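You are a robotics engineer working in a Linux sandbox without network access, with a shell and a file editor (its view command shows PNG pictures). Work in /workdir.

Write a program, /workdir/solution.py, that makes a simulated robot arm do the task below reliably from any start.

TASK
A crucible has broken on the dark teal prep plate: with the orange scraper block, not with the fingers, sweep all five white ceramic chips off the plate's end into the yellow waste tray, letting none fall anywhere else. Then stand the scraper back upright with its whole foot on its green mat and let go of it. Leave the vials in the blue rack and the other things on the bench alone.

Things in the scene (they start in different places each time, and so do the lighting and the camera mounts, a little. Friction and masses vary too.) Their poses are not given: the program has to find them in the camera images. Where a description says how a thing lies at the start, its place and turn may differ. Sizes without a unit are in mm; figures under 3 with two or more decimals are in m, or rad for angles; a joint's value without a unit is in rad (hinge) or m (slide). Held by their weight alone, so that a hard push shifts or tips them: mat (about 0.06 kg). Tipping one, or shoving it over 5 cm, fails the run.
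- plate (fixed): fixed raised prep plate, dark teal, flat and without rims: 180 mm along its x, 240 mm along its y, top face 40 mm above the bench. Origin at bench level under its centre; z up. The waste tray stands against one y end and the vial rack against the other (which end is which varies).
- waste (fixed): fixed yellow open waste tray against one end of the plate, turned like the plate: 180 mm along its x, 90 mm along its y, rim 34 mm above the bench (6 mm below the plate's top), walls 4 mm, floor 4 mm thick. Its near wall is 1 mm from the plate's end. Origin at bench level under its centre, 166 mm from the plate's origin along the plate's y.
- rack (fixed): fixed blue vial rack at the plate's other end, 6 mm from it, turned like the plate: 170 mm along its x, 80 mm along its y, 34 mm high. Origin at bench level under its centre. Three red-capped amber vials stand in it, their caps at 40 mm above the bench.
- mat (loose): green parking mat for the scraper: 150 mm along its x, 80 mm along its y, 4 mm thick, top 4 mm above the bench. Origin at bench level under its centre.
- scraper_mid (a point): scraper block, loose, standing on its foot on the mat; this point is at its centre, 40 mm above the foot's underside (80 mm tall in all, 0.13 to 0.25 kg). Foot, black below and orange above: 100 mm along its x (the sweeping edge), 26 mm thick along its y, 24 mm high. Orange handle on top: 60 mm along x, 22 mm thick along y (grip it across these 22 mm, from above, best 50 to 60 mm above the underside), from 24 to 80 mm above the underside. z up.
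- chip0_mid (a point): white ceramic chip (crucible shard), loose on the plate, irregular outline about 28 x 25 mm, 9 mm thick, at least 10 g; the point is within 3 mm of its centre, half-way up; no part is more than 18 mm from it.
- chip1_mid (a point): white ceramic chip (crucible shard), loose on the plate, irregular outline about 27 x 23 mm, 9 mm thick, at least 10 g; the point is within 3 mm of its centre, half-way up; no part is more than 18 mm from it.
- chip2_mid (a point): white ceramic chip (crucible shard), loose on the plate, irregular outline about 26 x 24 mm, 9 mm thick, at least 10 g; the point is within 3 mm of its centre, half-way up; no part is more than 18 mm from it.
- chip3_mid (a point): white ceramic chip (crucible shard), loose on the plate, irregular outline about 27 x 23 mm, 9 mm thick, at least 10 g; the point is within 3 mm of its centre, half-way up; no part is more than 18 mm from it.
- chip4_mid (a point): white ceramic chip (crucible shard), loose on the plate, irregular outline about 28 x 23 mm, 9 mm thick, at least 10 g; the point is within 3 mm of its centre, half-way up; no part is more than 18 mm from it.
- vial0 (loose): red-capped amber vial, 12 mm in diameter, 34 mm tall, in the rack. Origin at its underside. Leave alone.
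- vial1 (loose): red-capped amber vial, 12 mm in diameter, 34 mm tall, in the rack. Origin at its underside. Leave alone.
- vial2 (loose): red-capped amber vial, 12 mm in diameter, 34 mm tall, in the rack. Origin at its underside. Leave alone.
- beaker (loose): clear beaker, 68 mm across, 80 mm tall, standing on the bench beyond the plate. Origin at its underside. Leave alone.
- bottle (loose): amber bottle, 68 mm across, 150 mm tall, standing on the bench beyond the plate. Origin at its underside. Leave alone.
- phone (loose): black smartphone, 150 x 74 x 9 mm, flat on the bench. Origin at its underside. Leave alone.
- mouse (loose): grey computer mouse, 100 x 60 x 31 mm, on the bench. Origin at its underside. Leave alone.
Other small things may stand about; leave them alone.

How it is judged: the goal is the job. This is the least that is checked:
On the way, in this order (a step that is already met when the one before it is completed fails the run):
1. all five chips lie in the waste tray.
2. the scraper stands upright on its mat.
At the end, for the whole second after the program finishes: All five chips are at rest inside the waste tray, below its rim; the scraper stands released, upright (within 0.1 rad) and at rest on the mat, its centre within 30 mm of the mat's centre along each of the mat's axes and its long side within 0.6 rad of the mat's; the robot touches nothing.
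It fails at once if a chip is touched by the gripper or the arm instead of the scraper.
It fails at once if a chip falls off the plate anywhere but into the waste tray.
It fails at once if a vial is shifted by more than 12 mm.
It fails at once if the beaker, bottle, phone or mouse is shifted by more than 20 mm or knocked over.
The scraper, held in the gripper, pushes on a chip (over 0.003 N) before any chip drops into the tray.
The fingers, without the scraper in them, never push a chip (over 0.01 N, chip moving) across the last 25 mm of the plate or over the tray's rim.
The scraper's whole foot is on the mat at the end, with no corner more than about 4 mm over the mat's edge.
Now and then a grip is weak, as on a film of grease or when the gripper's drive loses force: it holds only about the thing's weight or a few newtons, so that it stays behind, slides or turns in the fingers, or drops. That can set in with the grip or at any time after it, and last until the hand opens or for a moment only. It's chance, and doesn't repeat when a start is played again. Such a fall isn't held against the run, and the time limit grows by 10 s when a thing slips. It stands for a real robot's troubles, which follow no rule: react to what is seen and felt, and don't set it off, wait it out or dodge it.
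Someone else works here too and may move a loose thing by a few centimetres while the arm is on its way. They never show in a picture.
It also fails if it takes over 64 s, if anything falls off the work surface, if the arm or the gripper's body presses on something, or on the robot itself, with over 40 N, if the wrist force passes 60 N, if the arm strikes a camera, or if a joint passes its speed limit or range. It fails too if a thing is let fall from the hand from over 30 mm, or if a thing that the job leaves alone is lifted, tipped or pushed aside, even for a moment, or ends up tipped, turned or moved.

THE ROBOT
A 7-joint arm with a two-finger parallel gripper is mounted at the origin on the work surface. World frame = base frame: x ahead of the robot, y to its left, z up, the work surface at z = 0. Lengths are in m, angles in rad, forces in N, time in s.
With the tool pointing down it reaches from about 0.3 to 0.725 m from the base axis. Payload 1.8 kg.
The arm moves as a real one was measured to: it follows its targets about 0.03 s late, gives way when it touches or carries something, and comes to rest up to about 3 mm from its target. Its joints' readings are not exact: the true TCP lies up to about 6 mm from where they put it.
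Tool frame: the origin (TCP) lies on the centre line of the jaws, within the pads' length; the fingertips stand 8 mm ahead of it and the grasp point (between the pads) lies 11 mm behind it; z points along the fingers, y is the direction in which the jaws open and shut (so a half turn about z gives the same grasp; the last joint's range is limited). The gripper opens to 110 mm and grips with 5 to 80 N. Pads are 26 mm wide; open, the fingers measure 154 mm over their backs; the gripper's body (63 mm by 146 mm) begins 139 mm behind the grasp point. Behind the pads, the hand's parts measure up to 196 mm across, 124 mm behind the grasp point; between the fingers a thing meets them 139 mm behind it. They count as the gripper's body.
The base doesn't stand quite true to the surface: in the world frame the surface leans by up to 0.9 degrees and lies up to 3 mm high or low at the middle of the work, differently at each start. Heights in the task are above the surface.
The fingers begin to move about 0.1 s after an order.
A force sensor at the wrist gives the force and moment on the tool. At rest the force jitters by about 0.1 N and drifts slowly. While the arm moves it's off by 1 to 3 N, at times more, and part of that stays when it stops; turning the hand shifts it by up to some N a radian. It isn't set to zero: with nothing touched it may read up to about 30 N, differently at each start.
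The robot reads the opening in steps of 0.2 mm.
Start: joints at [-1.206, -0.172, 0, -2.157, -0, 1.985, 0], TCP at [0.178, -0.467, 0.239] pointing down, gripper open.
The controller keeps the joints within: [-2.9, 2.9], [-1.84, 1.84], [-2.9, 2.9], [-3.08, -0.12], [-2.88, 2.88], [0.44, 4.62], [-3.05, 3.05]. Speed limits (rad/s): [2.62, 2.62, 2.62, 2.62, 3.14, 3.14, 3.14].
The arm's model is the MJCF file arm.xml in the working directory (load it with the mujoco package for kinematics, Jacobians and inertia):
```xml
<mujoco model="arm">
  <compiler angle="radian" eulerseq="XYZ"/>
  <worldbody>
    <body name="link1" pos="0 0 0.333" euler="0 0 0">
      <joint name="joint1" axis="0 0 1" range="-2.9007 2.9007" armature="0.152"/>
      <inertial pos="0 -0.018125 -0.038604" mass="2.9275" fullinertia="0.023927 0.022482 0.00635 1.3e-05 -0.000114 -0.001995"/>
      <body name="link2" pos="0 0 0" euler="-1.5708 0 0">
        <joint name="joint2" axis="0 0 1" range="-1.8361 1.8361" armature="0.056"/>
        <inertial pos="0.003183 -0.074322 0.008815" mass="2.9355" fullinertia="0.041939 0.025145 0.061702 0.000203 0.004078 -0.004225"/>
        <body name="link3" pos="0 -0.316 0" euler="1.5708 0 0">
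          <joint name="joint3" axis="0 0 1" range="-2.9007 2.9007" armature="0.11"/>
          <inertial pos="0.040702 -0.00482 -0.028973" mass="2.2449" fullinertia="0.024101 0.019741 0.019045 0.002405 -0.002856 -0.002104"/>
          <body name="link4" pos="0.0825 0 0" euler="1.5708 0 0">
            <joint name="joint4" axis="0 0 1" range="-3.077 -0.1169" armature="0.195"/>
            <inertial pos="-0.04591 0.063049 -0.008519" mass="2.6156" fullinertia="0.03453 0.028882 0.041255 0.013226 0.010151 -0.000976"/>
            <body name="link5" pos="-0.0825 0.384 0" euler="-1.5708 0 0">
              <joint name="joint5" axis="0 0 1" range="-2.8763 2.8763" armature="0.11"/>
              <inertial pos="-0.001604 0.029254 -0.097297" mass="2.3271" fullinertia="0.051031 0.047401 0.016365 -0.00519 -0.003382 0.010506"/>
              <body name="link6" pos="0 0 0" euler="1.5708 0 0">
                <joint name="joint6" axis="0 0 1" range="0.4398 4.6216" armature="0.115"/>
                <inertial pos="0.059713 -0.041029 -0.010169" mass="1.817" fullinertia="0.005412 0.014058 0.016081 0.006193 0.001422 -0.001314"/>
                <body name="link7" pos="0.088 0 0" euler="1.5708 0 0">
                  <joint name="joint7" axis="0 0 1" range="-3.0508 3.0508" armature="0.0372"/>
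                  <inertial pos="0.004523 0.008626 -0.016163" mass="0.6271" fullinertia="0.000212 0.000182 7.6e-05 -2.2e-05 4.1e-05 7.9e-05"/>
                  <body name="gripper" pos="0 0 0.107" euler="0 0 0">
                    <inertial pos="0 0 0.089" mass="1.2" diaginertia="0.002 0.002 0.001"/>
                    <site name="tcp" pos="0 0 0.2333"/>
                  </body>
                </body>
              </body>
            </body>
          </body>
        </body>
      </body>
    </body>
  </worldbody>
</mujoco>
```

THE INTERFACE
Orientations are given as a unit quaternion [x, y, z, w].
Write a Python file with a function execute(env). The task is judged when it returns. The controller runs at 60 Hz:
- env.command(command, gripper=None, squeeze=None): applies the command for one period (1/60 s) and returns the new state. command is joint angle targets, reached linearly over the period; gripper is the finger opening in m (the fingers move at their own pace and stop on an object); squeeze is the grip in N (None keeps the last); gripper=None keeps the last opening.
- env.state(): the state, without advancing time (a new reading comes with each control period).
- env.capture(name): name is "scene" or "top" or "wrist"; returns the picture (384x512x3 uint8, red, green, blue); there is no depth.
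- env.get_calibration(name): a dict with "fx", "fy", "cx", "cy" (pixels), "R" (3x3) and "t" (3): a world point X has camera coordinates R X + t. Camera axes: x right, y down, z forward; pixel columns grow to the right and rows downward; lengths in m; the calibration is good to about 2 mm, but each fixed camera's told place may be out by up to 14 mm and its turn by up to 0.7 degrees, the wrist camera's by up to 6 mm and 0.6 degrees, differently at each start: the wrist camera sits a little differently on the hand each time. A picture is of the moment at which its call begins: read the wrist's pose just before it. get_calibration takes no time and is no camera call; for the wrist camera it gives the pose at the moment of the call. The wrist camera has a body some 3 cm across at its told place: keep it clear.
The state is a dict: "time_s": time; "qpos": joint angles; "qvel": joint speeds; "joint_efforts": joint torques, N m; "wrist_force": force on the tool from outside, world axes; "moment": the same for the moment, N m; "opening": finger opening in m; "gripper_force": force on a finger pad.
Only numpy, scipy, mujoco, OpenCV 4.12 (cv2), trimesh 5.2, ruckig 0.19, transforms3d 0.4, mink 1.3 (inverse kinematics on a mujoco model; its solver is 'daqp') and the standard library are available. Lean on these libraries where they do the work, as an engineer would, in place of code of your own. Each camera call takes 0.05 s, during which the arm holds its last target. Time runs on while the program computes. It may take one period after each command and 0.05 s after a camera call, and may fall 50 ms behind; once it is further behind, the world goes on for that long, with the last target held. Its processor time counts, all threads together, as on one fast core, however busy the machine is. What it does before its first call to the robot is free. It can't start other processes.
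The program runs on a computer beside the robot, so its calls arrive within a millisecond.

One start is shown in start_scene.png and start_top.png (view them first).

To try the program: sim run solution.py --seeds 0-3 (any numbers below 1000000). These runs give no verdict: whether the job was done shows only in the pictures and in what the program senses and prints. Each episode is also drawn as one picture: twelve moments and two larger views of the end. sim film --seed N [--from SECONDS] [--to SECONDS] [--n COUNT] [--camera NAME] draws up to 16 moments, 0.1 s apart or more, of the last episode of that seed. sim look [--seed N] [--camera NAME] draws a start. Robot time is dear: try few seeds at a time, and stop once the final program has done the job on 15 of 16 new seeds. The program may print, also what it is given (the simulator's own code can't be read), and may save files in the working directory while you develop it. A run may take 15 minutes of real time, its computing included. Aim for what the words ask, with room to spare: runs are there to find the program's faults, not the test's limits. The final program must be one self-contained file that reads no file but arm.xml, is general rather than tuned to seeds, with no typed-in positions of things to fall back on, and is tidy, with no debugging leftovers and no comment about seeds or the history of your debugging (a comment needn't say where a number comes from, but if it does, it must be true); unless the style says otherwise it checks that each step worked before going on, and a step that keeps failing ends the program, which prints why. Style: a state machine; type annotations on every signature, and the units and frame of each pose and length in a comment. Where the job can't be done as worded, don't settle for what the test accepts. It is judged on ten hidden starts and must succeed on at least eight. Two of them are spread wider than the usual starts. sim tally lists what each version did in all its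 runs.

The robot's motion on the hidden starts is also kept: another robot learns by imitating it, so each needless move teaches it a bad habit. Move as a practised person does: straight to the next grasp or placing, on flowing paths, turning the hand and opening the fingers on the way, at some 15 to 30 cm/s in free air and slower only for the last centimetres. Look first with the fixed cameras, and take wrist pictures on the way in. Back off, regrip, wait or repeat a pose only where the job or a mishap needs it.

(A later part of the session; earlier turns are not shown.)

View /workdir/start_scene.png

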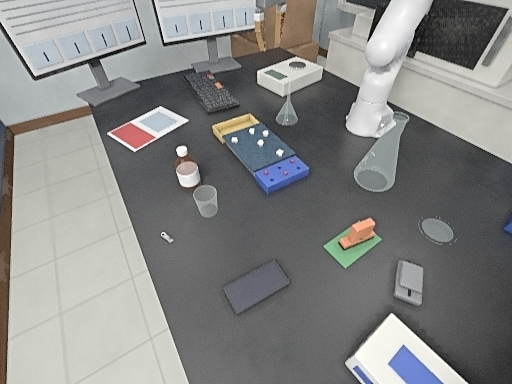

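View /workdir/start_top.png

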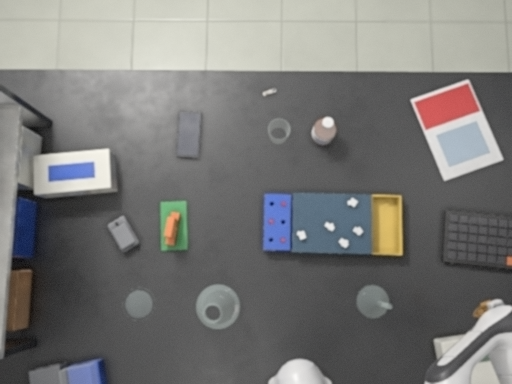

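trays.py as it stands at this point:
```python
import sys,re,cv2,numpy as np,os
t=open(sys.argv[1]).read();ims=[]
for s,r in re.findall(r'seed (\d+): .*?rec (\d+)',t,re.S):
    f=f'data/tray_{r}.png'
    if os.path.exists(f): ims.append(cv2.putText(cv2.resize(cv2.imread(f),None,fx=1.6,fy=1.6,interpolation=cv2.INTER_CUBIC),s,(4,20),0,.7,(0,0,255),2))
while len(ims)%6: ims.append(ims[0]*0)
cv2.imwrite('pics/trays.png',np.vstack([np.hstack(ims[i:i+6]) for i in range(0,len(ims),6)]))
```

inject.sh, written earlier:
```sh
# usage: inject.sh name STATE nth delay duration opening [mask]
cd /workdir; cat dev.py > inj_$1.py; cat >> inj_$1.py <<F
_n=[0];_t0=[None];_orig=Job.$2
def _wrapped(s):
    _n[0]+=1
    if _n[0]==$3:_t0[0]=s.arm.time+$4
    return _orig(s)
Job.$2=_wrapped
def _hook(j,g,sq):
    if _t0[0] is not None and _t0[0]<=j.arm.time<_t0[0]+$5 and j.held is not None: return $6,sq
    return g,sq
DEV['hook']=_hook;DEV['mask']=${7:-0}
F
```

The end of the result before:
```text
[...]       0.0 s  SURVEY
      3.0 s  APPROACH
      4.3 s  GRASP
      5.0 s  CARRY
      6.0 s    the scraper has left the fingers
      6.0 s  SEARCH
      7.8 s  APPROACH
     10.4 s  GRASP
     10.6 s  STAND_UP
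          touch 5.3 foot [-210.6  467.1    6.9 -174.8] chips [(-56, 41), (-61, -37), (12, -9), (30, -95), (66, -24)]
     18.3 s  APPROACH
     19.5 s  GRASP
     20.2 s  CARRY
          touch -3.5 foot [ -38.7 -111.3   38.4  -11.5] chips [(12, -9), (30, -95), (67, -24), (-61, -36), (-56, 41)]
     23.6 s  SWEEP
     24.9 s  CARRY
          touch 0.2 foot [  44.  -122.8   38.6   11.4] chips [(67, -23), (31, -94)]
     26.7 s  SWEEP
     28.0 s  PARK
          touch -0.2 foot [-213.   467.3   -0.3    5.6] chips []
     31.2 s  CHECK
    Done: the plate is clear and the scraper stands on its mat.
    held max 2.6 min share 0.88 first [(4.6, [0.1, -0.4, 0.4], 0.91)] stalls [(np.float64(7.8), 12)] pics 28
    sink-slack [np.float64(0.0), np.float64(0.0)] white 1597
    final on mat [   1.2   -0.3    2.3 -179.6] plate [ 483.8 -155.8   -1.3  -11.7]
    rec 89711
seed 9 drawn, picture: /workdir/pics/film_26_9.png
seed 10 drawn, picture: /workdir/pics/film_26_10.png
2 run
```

```bash
cd /workdir; python rep.py 96439 5.5 27; sim film --seed 10 --from 5.6 --to 19 --n 16
```

View /workdir/pics/rec.png

View /workdir/pics/plot.png

```text
picture: /workdir/pics/part_0_10.png
```

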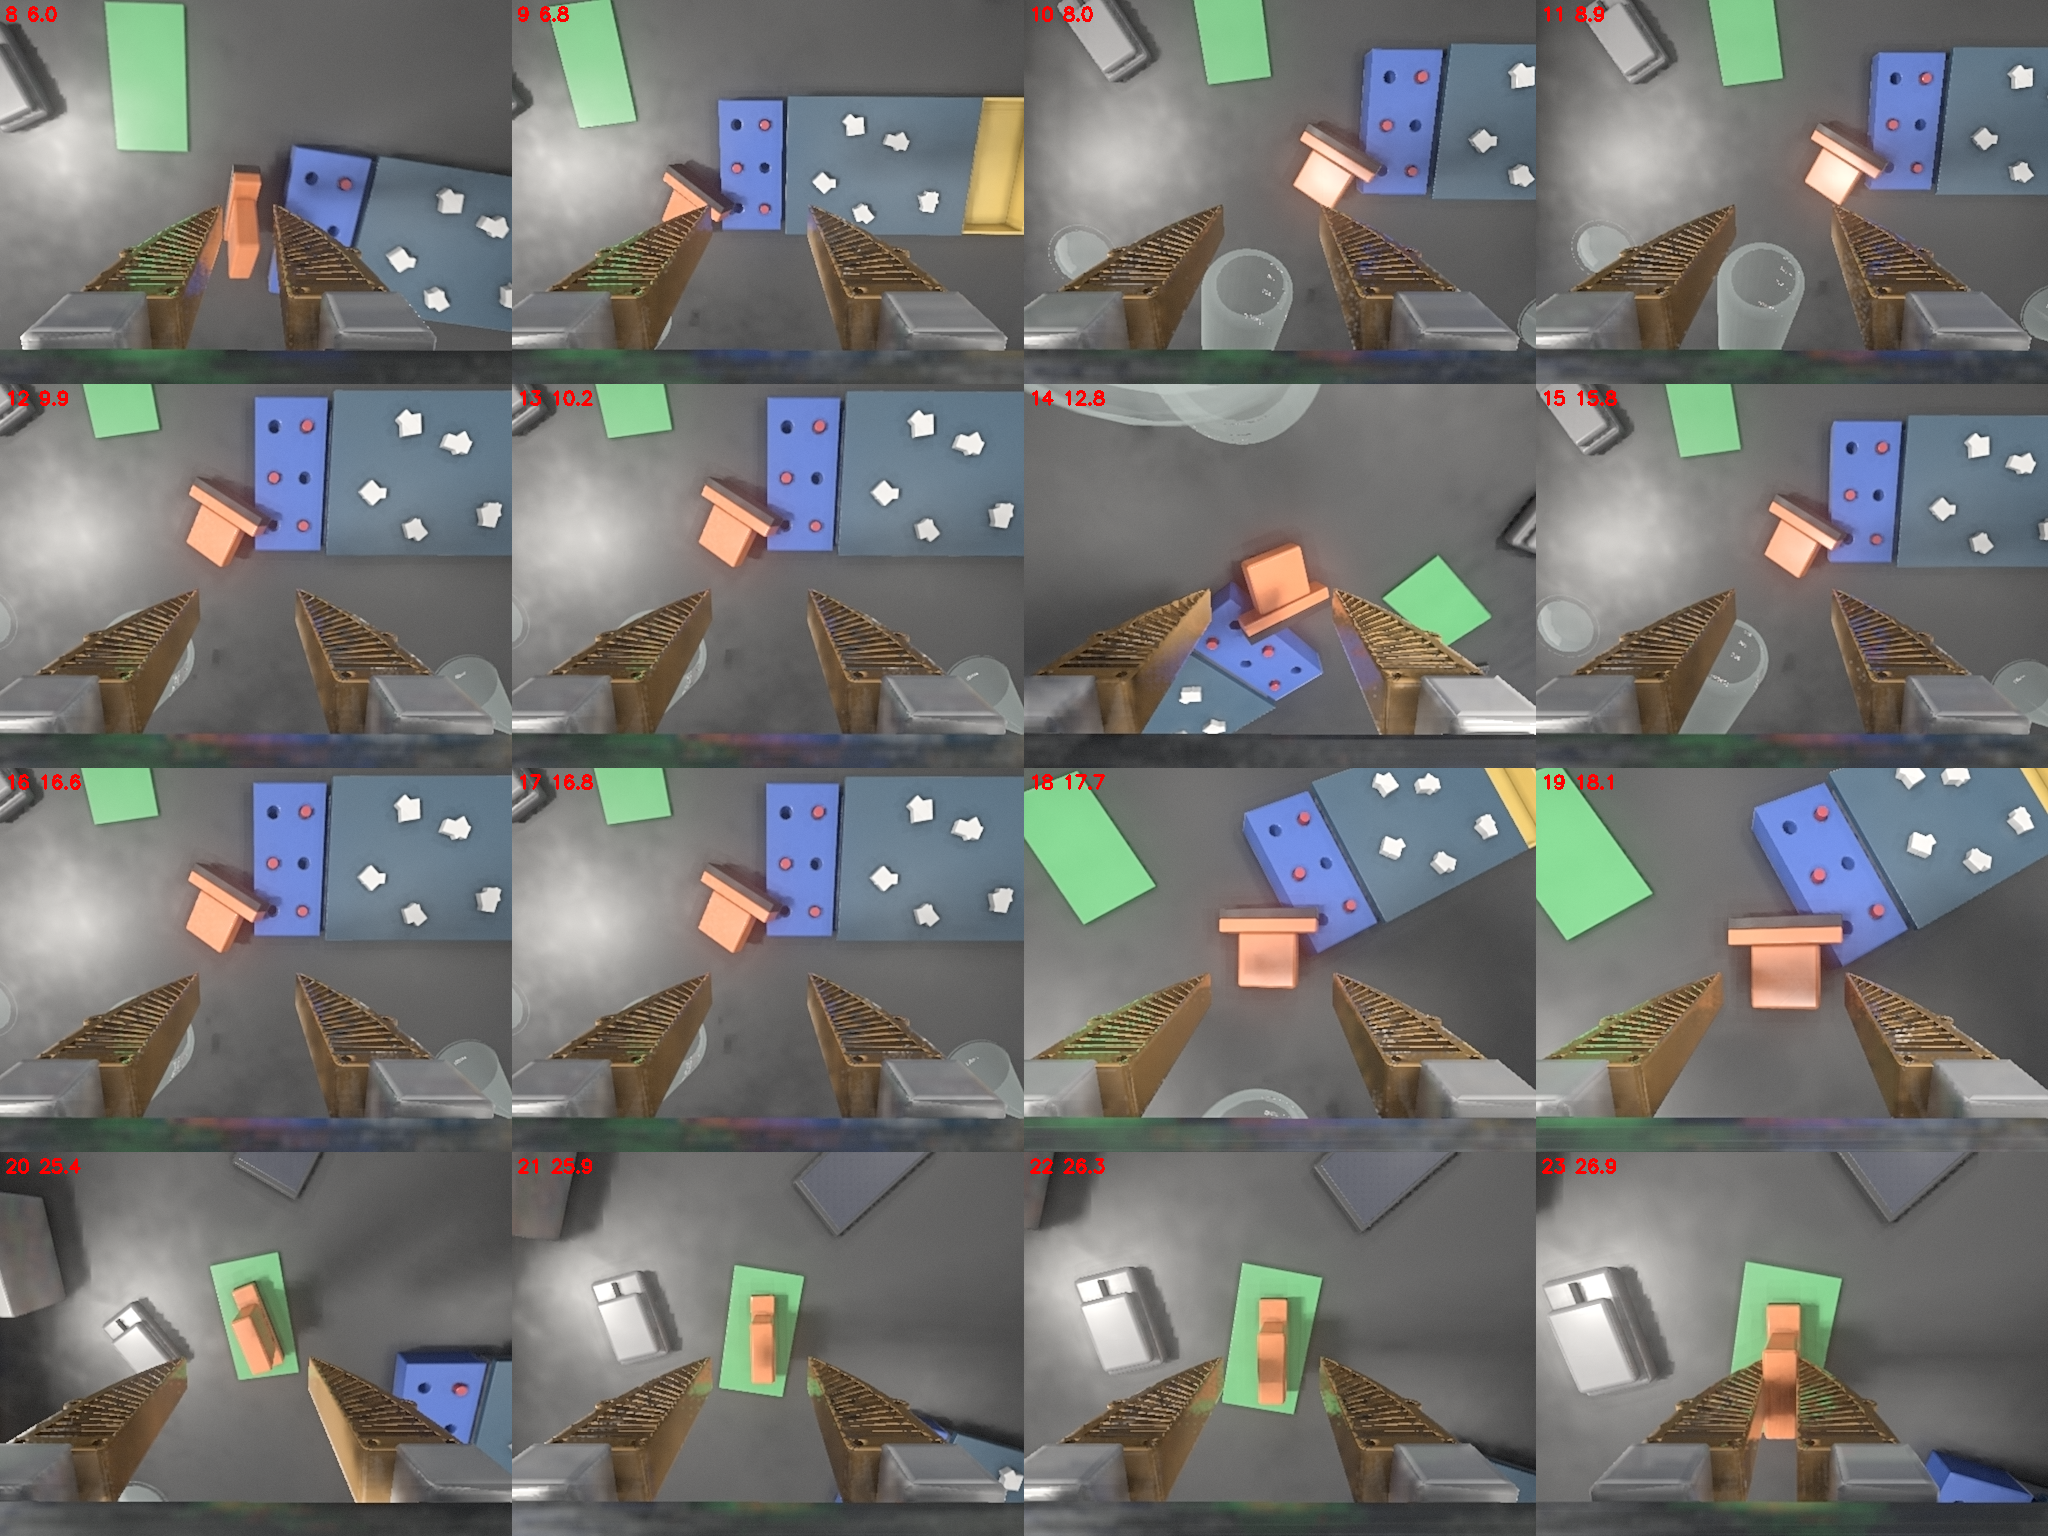

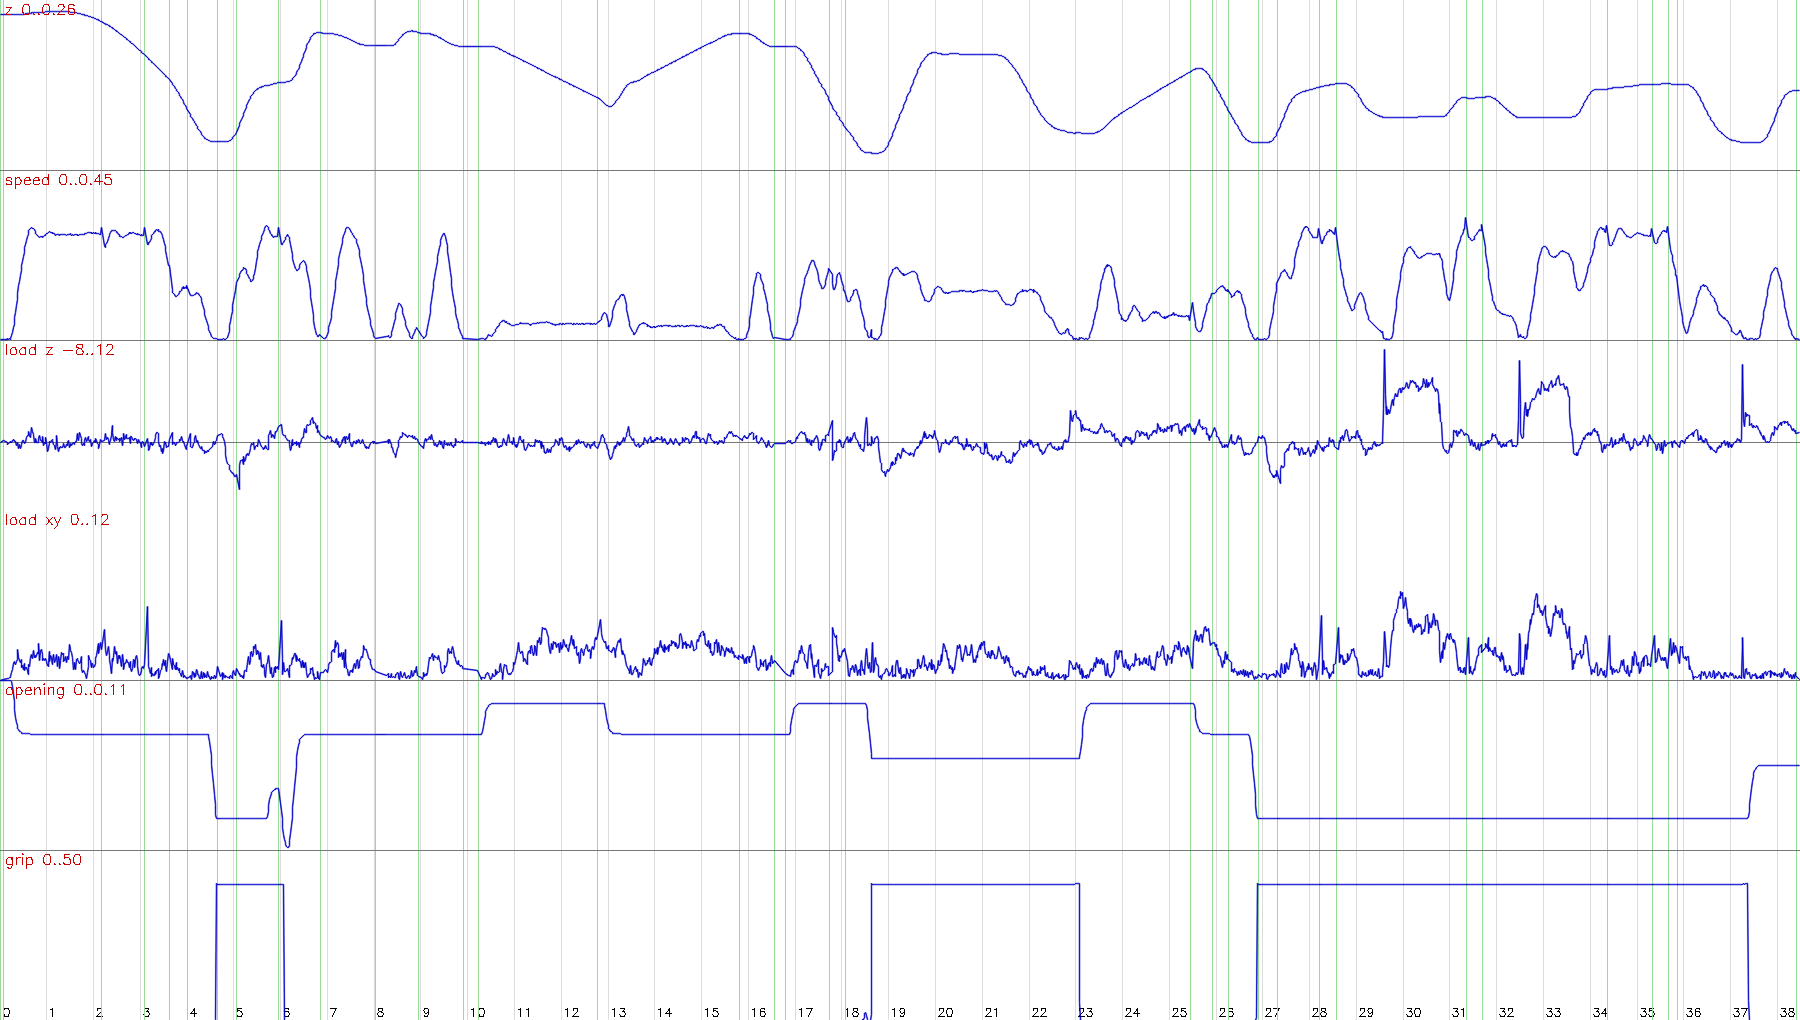

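```bash
cd /workdir; sh inject.sh b grasp 1 0.3 0.9 0.023 1; sh inject.sh c sweep 1 0.3 1.2 0.0225 1; sh inject.sh d sweep 1 1.25 0.5 0.025 1; sh inject.sh e carry 2 0.7 0.4 0.025 1; sh inject.sh f carry 1 0.8 0.07 0.0235 1; sh inject.sh g park 1 1.2 0.4 0.025 1
i=14; for k in b c d e f g; do echo "=== $k"; sim run inj_$k.py --seeds $i; i=$((i+1)); done 2>&1 | tee o2.txt | cut -c1-200; python trays.py o2.txt
```

```text
=== b
seed 14: ran (21.08 s)
  peaks (forces smoothed over 0.04 s; joint_speed as a share of its limit): {'wrist_N': 8.31, 'joint_speed': 0.45}
  printed:
      0.0 s  SURVEY
      3.3 s  APPROACH
      4.5 s  GRASP
      5.2 s    the scraper has moved in the fingers
      5.5 s  APPROACH
      5.7 s  GRASP
      6.4 s  CARRY
          touch -1.5 foot [  36.5 -126.6   40.5 -177.2] chips [(58, 13), (-8, -46), (-25, 22), (58, -95), (30, 53)]
      8.8 s  SWEEP
     10.2 s  CARRY
          touch -1.5 foot [-43.2  19.3  37.  168.5] chips [(-42, 53)]
     11.5 s  SWEEP
     12.2 s  PARK
          touch -4.5 foot [ -93.2 -464.9   -1.2  153.9] chips []
     16.3 s  CHECK
    Done: the plate is clear and the scraper stands on its mat.
    held max 14.6 min share 0.91 first [(4.8, [0.1, 0.0, 0.8], 0.91)] stalls [] pics 22
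    sink-slack [np.float64(0.0), np.float64(0.2)] white 2167
    final on mat [  0.9   0.3  -1.  180. ] plate [ 508.3  -98.     2.1 -167.4]
    rec 1516
seed 14 drawn, picture: /workdir/pics/film_27_14.png
1 run
=== c
seed 15: ran (36.19 s, 0.21 s of it while the program computed)
  peaks (forces smoothed over 0.04 s; joint_speed as a share of its limit): {'wrist_N': 15.61, 'joint_speed': 0.48}
  printed:
      0.0 s  SURVEY
      3.4 s  APPROACH
      4.6 s  GRASP
      5.3 s  CARRY
          touch -4.1 foot [  40.7 -121.2   37.8 -168.6] chips [(63, -43), (4, -97), (-48, -54), (47, 76), (-59, 77)]
      7.9 s  SWEEP
      8.9 s    the scraper gives way in the fingers
      9.2 s  CARRY
      9.2 s  SET_DOWN
          touch 21.3 foot [  23.7  122.8   61.3 -178.4] chips [(-60, 75), (-48, -54)]
      9.8 s  APPROACH
     10.4 s    the scraper is not where it should be
     10.4 s  SEARCH
     12.0 s  APPROACH
     14.6 s  GRASP
     14.8 s  STAND_UP
          touch 2.3 foot [ 203.1 -447.3    6.6    6.3] chips [(-49, -49), (-59, 76)]
     21.6 s  APPROACH
     22.8 s  GRASP
     23.5 s  CARRY
          touch 2.8 foot [-44.4 -80.   38.7 168.5] chips [(-49, -47), (-59, 78)]
     26.1 s  SWEEP
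     27.2 s  PARK
          touch -3.8 foot [ 199.9 -447.3   -3.1 -175. ] chips []
     31.4 s  CHECK
    Done: the plate is clear and the scraper stands on its mat.
    held max 4.5 min share 0.86 first [(4.9, [-0.1, -0.3, 0.7], 0.89)] stalls [(np.float64(12.0), 12)] pics 31
    sink-slack [np.float64(4.0), np.float64(0.3)] white 2609
    final on mat [  2.8  -4.1  -1.3 180. ] plate [ 629.4 -169.3   -0.3  164.7]
    rec 34062
seed 15 drawn, picture: /workdir/pics/film_28_15.png
1 run
=== d
seed 16: ran (38.4 s, 0.27 s of it while the program computed)
  peaks (forces smoothed over 0.04 s; joint_speed as a share of its limit): {'wrist_N': 6.4, 'joint_speed': 0.47}
  printed:
      0.0 s  SURVEY
      3.6 s  APPROACH
      4.9 s  GRASP
      5.6 s  CARRY
          touch -4.0 foot [-26.6 -98.8  36.  -11.5] chips [(9, 77), (46, 24), (-40, 4), (18, -47), (-49, -65)]
      9.5 s  SWEEP
     10.8 s  CARRY
     11.0 s    the scraper has moved in the fingers
     11.0 s  PARK
     11.5 s    the scraper has left the fingers
     11.5 s  SEARCH
     13.3 s  APPROACH
     16.1 s  GRASP
     16.3 s  STAND_UP
          touch -1.5 foot [-175.6  633.1   -2.3 -167.7] chips [(47, 25)]
     24.0 s  APPROACH
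     25.1 s  GRASP
     25.9 s  CARRY
          touch -0.5 foot [44.6 -9.1 35.4 11.5] chips [(47, 25)]
     29.4 s  SWEEP
     30.2 s  PARK
          touch -5.0 foot [-173.5  625.4   -4.5   12.4] chips []
     34.1 s  CHECK
    Done: the plate is clear and the scraper stands on its mat.
    held max 14.1 min share 0.76 first [(5.2, [-0.3, 0.3, 2.0], 0.94)] stalls [(np.float64(13.3), 17)] pics 29
    sink-slack [np.float64(0.2), np.float64(0.3)] white 1989
    final on mat [-0.5 -1.  -1.6 -0.3] plate [ 552.1 -190.7    4.3   -5.1]
    rec 63953
seed 16 drawn, picture: /workdir/pics/film_29_16.png
1 run
=== e
seed 17: ran (21.82 s)
  peaks (forces smoothed over 0.04 s; joint_speed as a share of its limit): {'wrist_N': 10.25, 'joint_speed': 0.47}
  printed:
      0.0 s  SURVEY
      3.3 s  APPROACH
      4.5 s  GRASP
      5.2 s  CARRY
          touch -2.4 foot [  37.  -110.2   39.5 -168.6] chips [(38, -78), (2, 1), (-18, -60), (60, 82), (-1, 95)]
      7.5 s  SWEEP
      8.7 s  CARRY
          touch 27.6 foot [-24.6 -42.1  65.3 170.8] chips [(-28, -14)]
      9.8 s    the scraper has landed on something
      9.8 s  CARRY
      9.8 s    the scraper has moved in the fingers
      9.8 s  SET_DOWN
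          touch 27.9 foot [-27.6 -81.6  68.  178.6] chips [(-45, -7), (-31, -45)]
     10.6 s  APPROACH
     11.1 s  GRASP
     11.8 s  CARRY
          touch 12.0 foot [-45.3 -92.3  49.7 168.6] chips [(-31, -45), (-56, -55)]
     12.5 s  SWEEP
     13.7 s  PARK
          touch 10.2 foot [  67.1 -428.9   10.8  178.7] chips []
     17.1 s  CHECK
    Done: the plate is clear and the scraper stands on its mat.
    held max 15.3 min share 0.28 first [(4.8, [0.8, 0.3, -2.4], 0.94)] stalls [] pics 24
    sink-slack [np.float64(0.4), np.float64(0.4)] white 2522
    final on mat [-3.5  0.2 11.7 -0.5] plate [ 651.2 -127.8   -0.9  175.4]
    rec 49131
seed 17 drawn, picture: /workdir/pics/film_30_17.png
1 run
=== f
seed 18: ran (25.21 s, 0.06 s of it while the program computed)
  peaks (forces smoothed over 0.04 s; joint_speed as a share of its limit): {'wrist_N': 7.72, 'joint_speed': 0.43}
  printed:
      0.0 s  SURVEY
      3.7 s  APPROACH
      5.0 s  GRASP
      5.7 s  CARRY
      7.3 s    the scraper has moved in the fingers
      7.3 s  SET_DOWN
          touch -1.3 foot [ 35.8 -54.9  38.7 180. ] chips [(11, -89), (49, 37), (51, -22), (-5, 20), (-55, 61)]
      9.2 s  APPROACH
      9.6 s  GRASP
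     10.3 s  CARRY
          touch -2.4 foot [  28.  -118.4   39.6 -168.6] chips [(49, 37), (-5, 19), (-55, 61), (11, -89), (51, -22)]
     11.5 s  SWEEP
     12.8 s  CARRY
          touch -7.8 foot [-44.4  24.4  29.9 168.5] chips [(-56, 59)]
     14.4 s  SWEEP
     15.1 s  PARK
          touch -9.4 foot [ 312.  -557.1   -7.3 -161.5] chips []
     20.0 s  CHECK
    Done: the plate is clear and the scraper stands on its mat.
    held max 16.8 min share 0.79 first [(5.3, [0.7, -0.1, -0.4], 0.83)] stalls [] pics 22
    sink-slack [np.float64(1.3), np.float64(0.2)] white 1885
    final on mat [-2.7  1.7 -4.8 -0.2] plate [ 578.7 -185.2    4.1  165.7]
    rec 19380
seed 18 drawn, picture: /workdir/pics/film_31_18.png
1 run
=== g
seed 19: ran (25.02 s, 0.12 s of it while the program computed)
  peaks (forces smoothed over 0.04 s; joint_speed as a share of its limit): {'wrist_N': 7.29, 'joint_speed': 0.66}
  printed:
      0.0 s  SURVEY
      3.1 s  APPROACH
      4.4 s  GRASP
      5.1 s  CARRY
          touch -1.2 foot [  22.3 -104.5   38.8 -168.6] chips [(37, 82), (46, 0), (17, -73), (-16, 3), (-40, 83)]
      7.2 s  SWEEP
      8.5 s  CARRY
      8.7 s  PARK
     10.3 s    the scraper has moved in the fingers
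     10.5 s    the scraper has left the fingers
     10.5 s  SEARCH
     12.2 s  APPROACH
     14.6 s  GRASP
     14.8 s  STAND_UP
          touch 3.7 foot [ 138.  -367.6    8.     9.8] chips []
     21.1 s  CHECK
    Done: the plate is clear and the scraper stands on its mat.
    held max 1.4 min share 0.0 first [(4.7, [-0.6, 0.5, 0.8], 0.91)] stalls [(np.float64(12.2), 11)] pics 20
    sink-slack [np.float64(0.3)] white 2698
    final on mat [ 4.8  6.5  3.3 -1.8] plate [537.4 -68.1  -0.7 165. ]
    rec 29037
seed 19 drawn, picture: /workdir/pics/film_32_19.png
1 run
```

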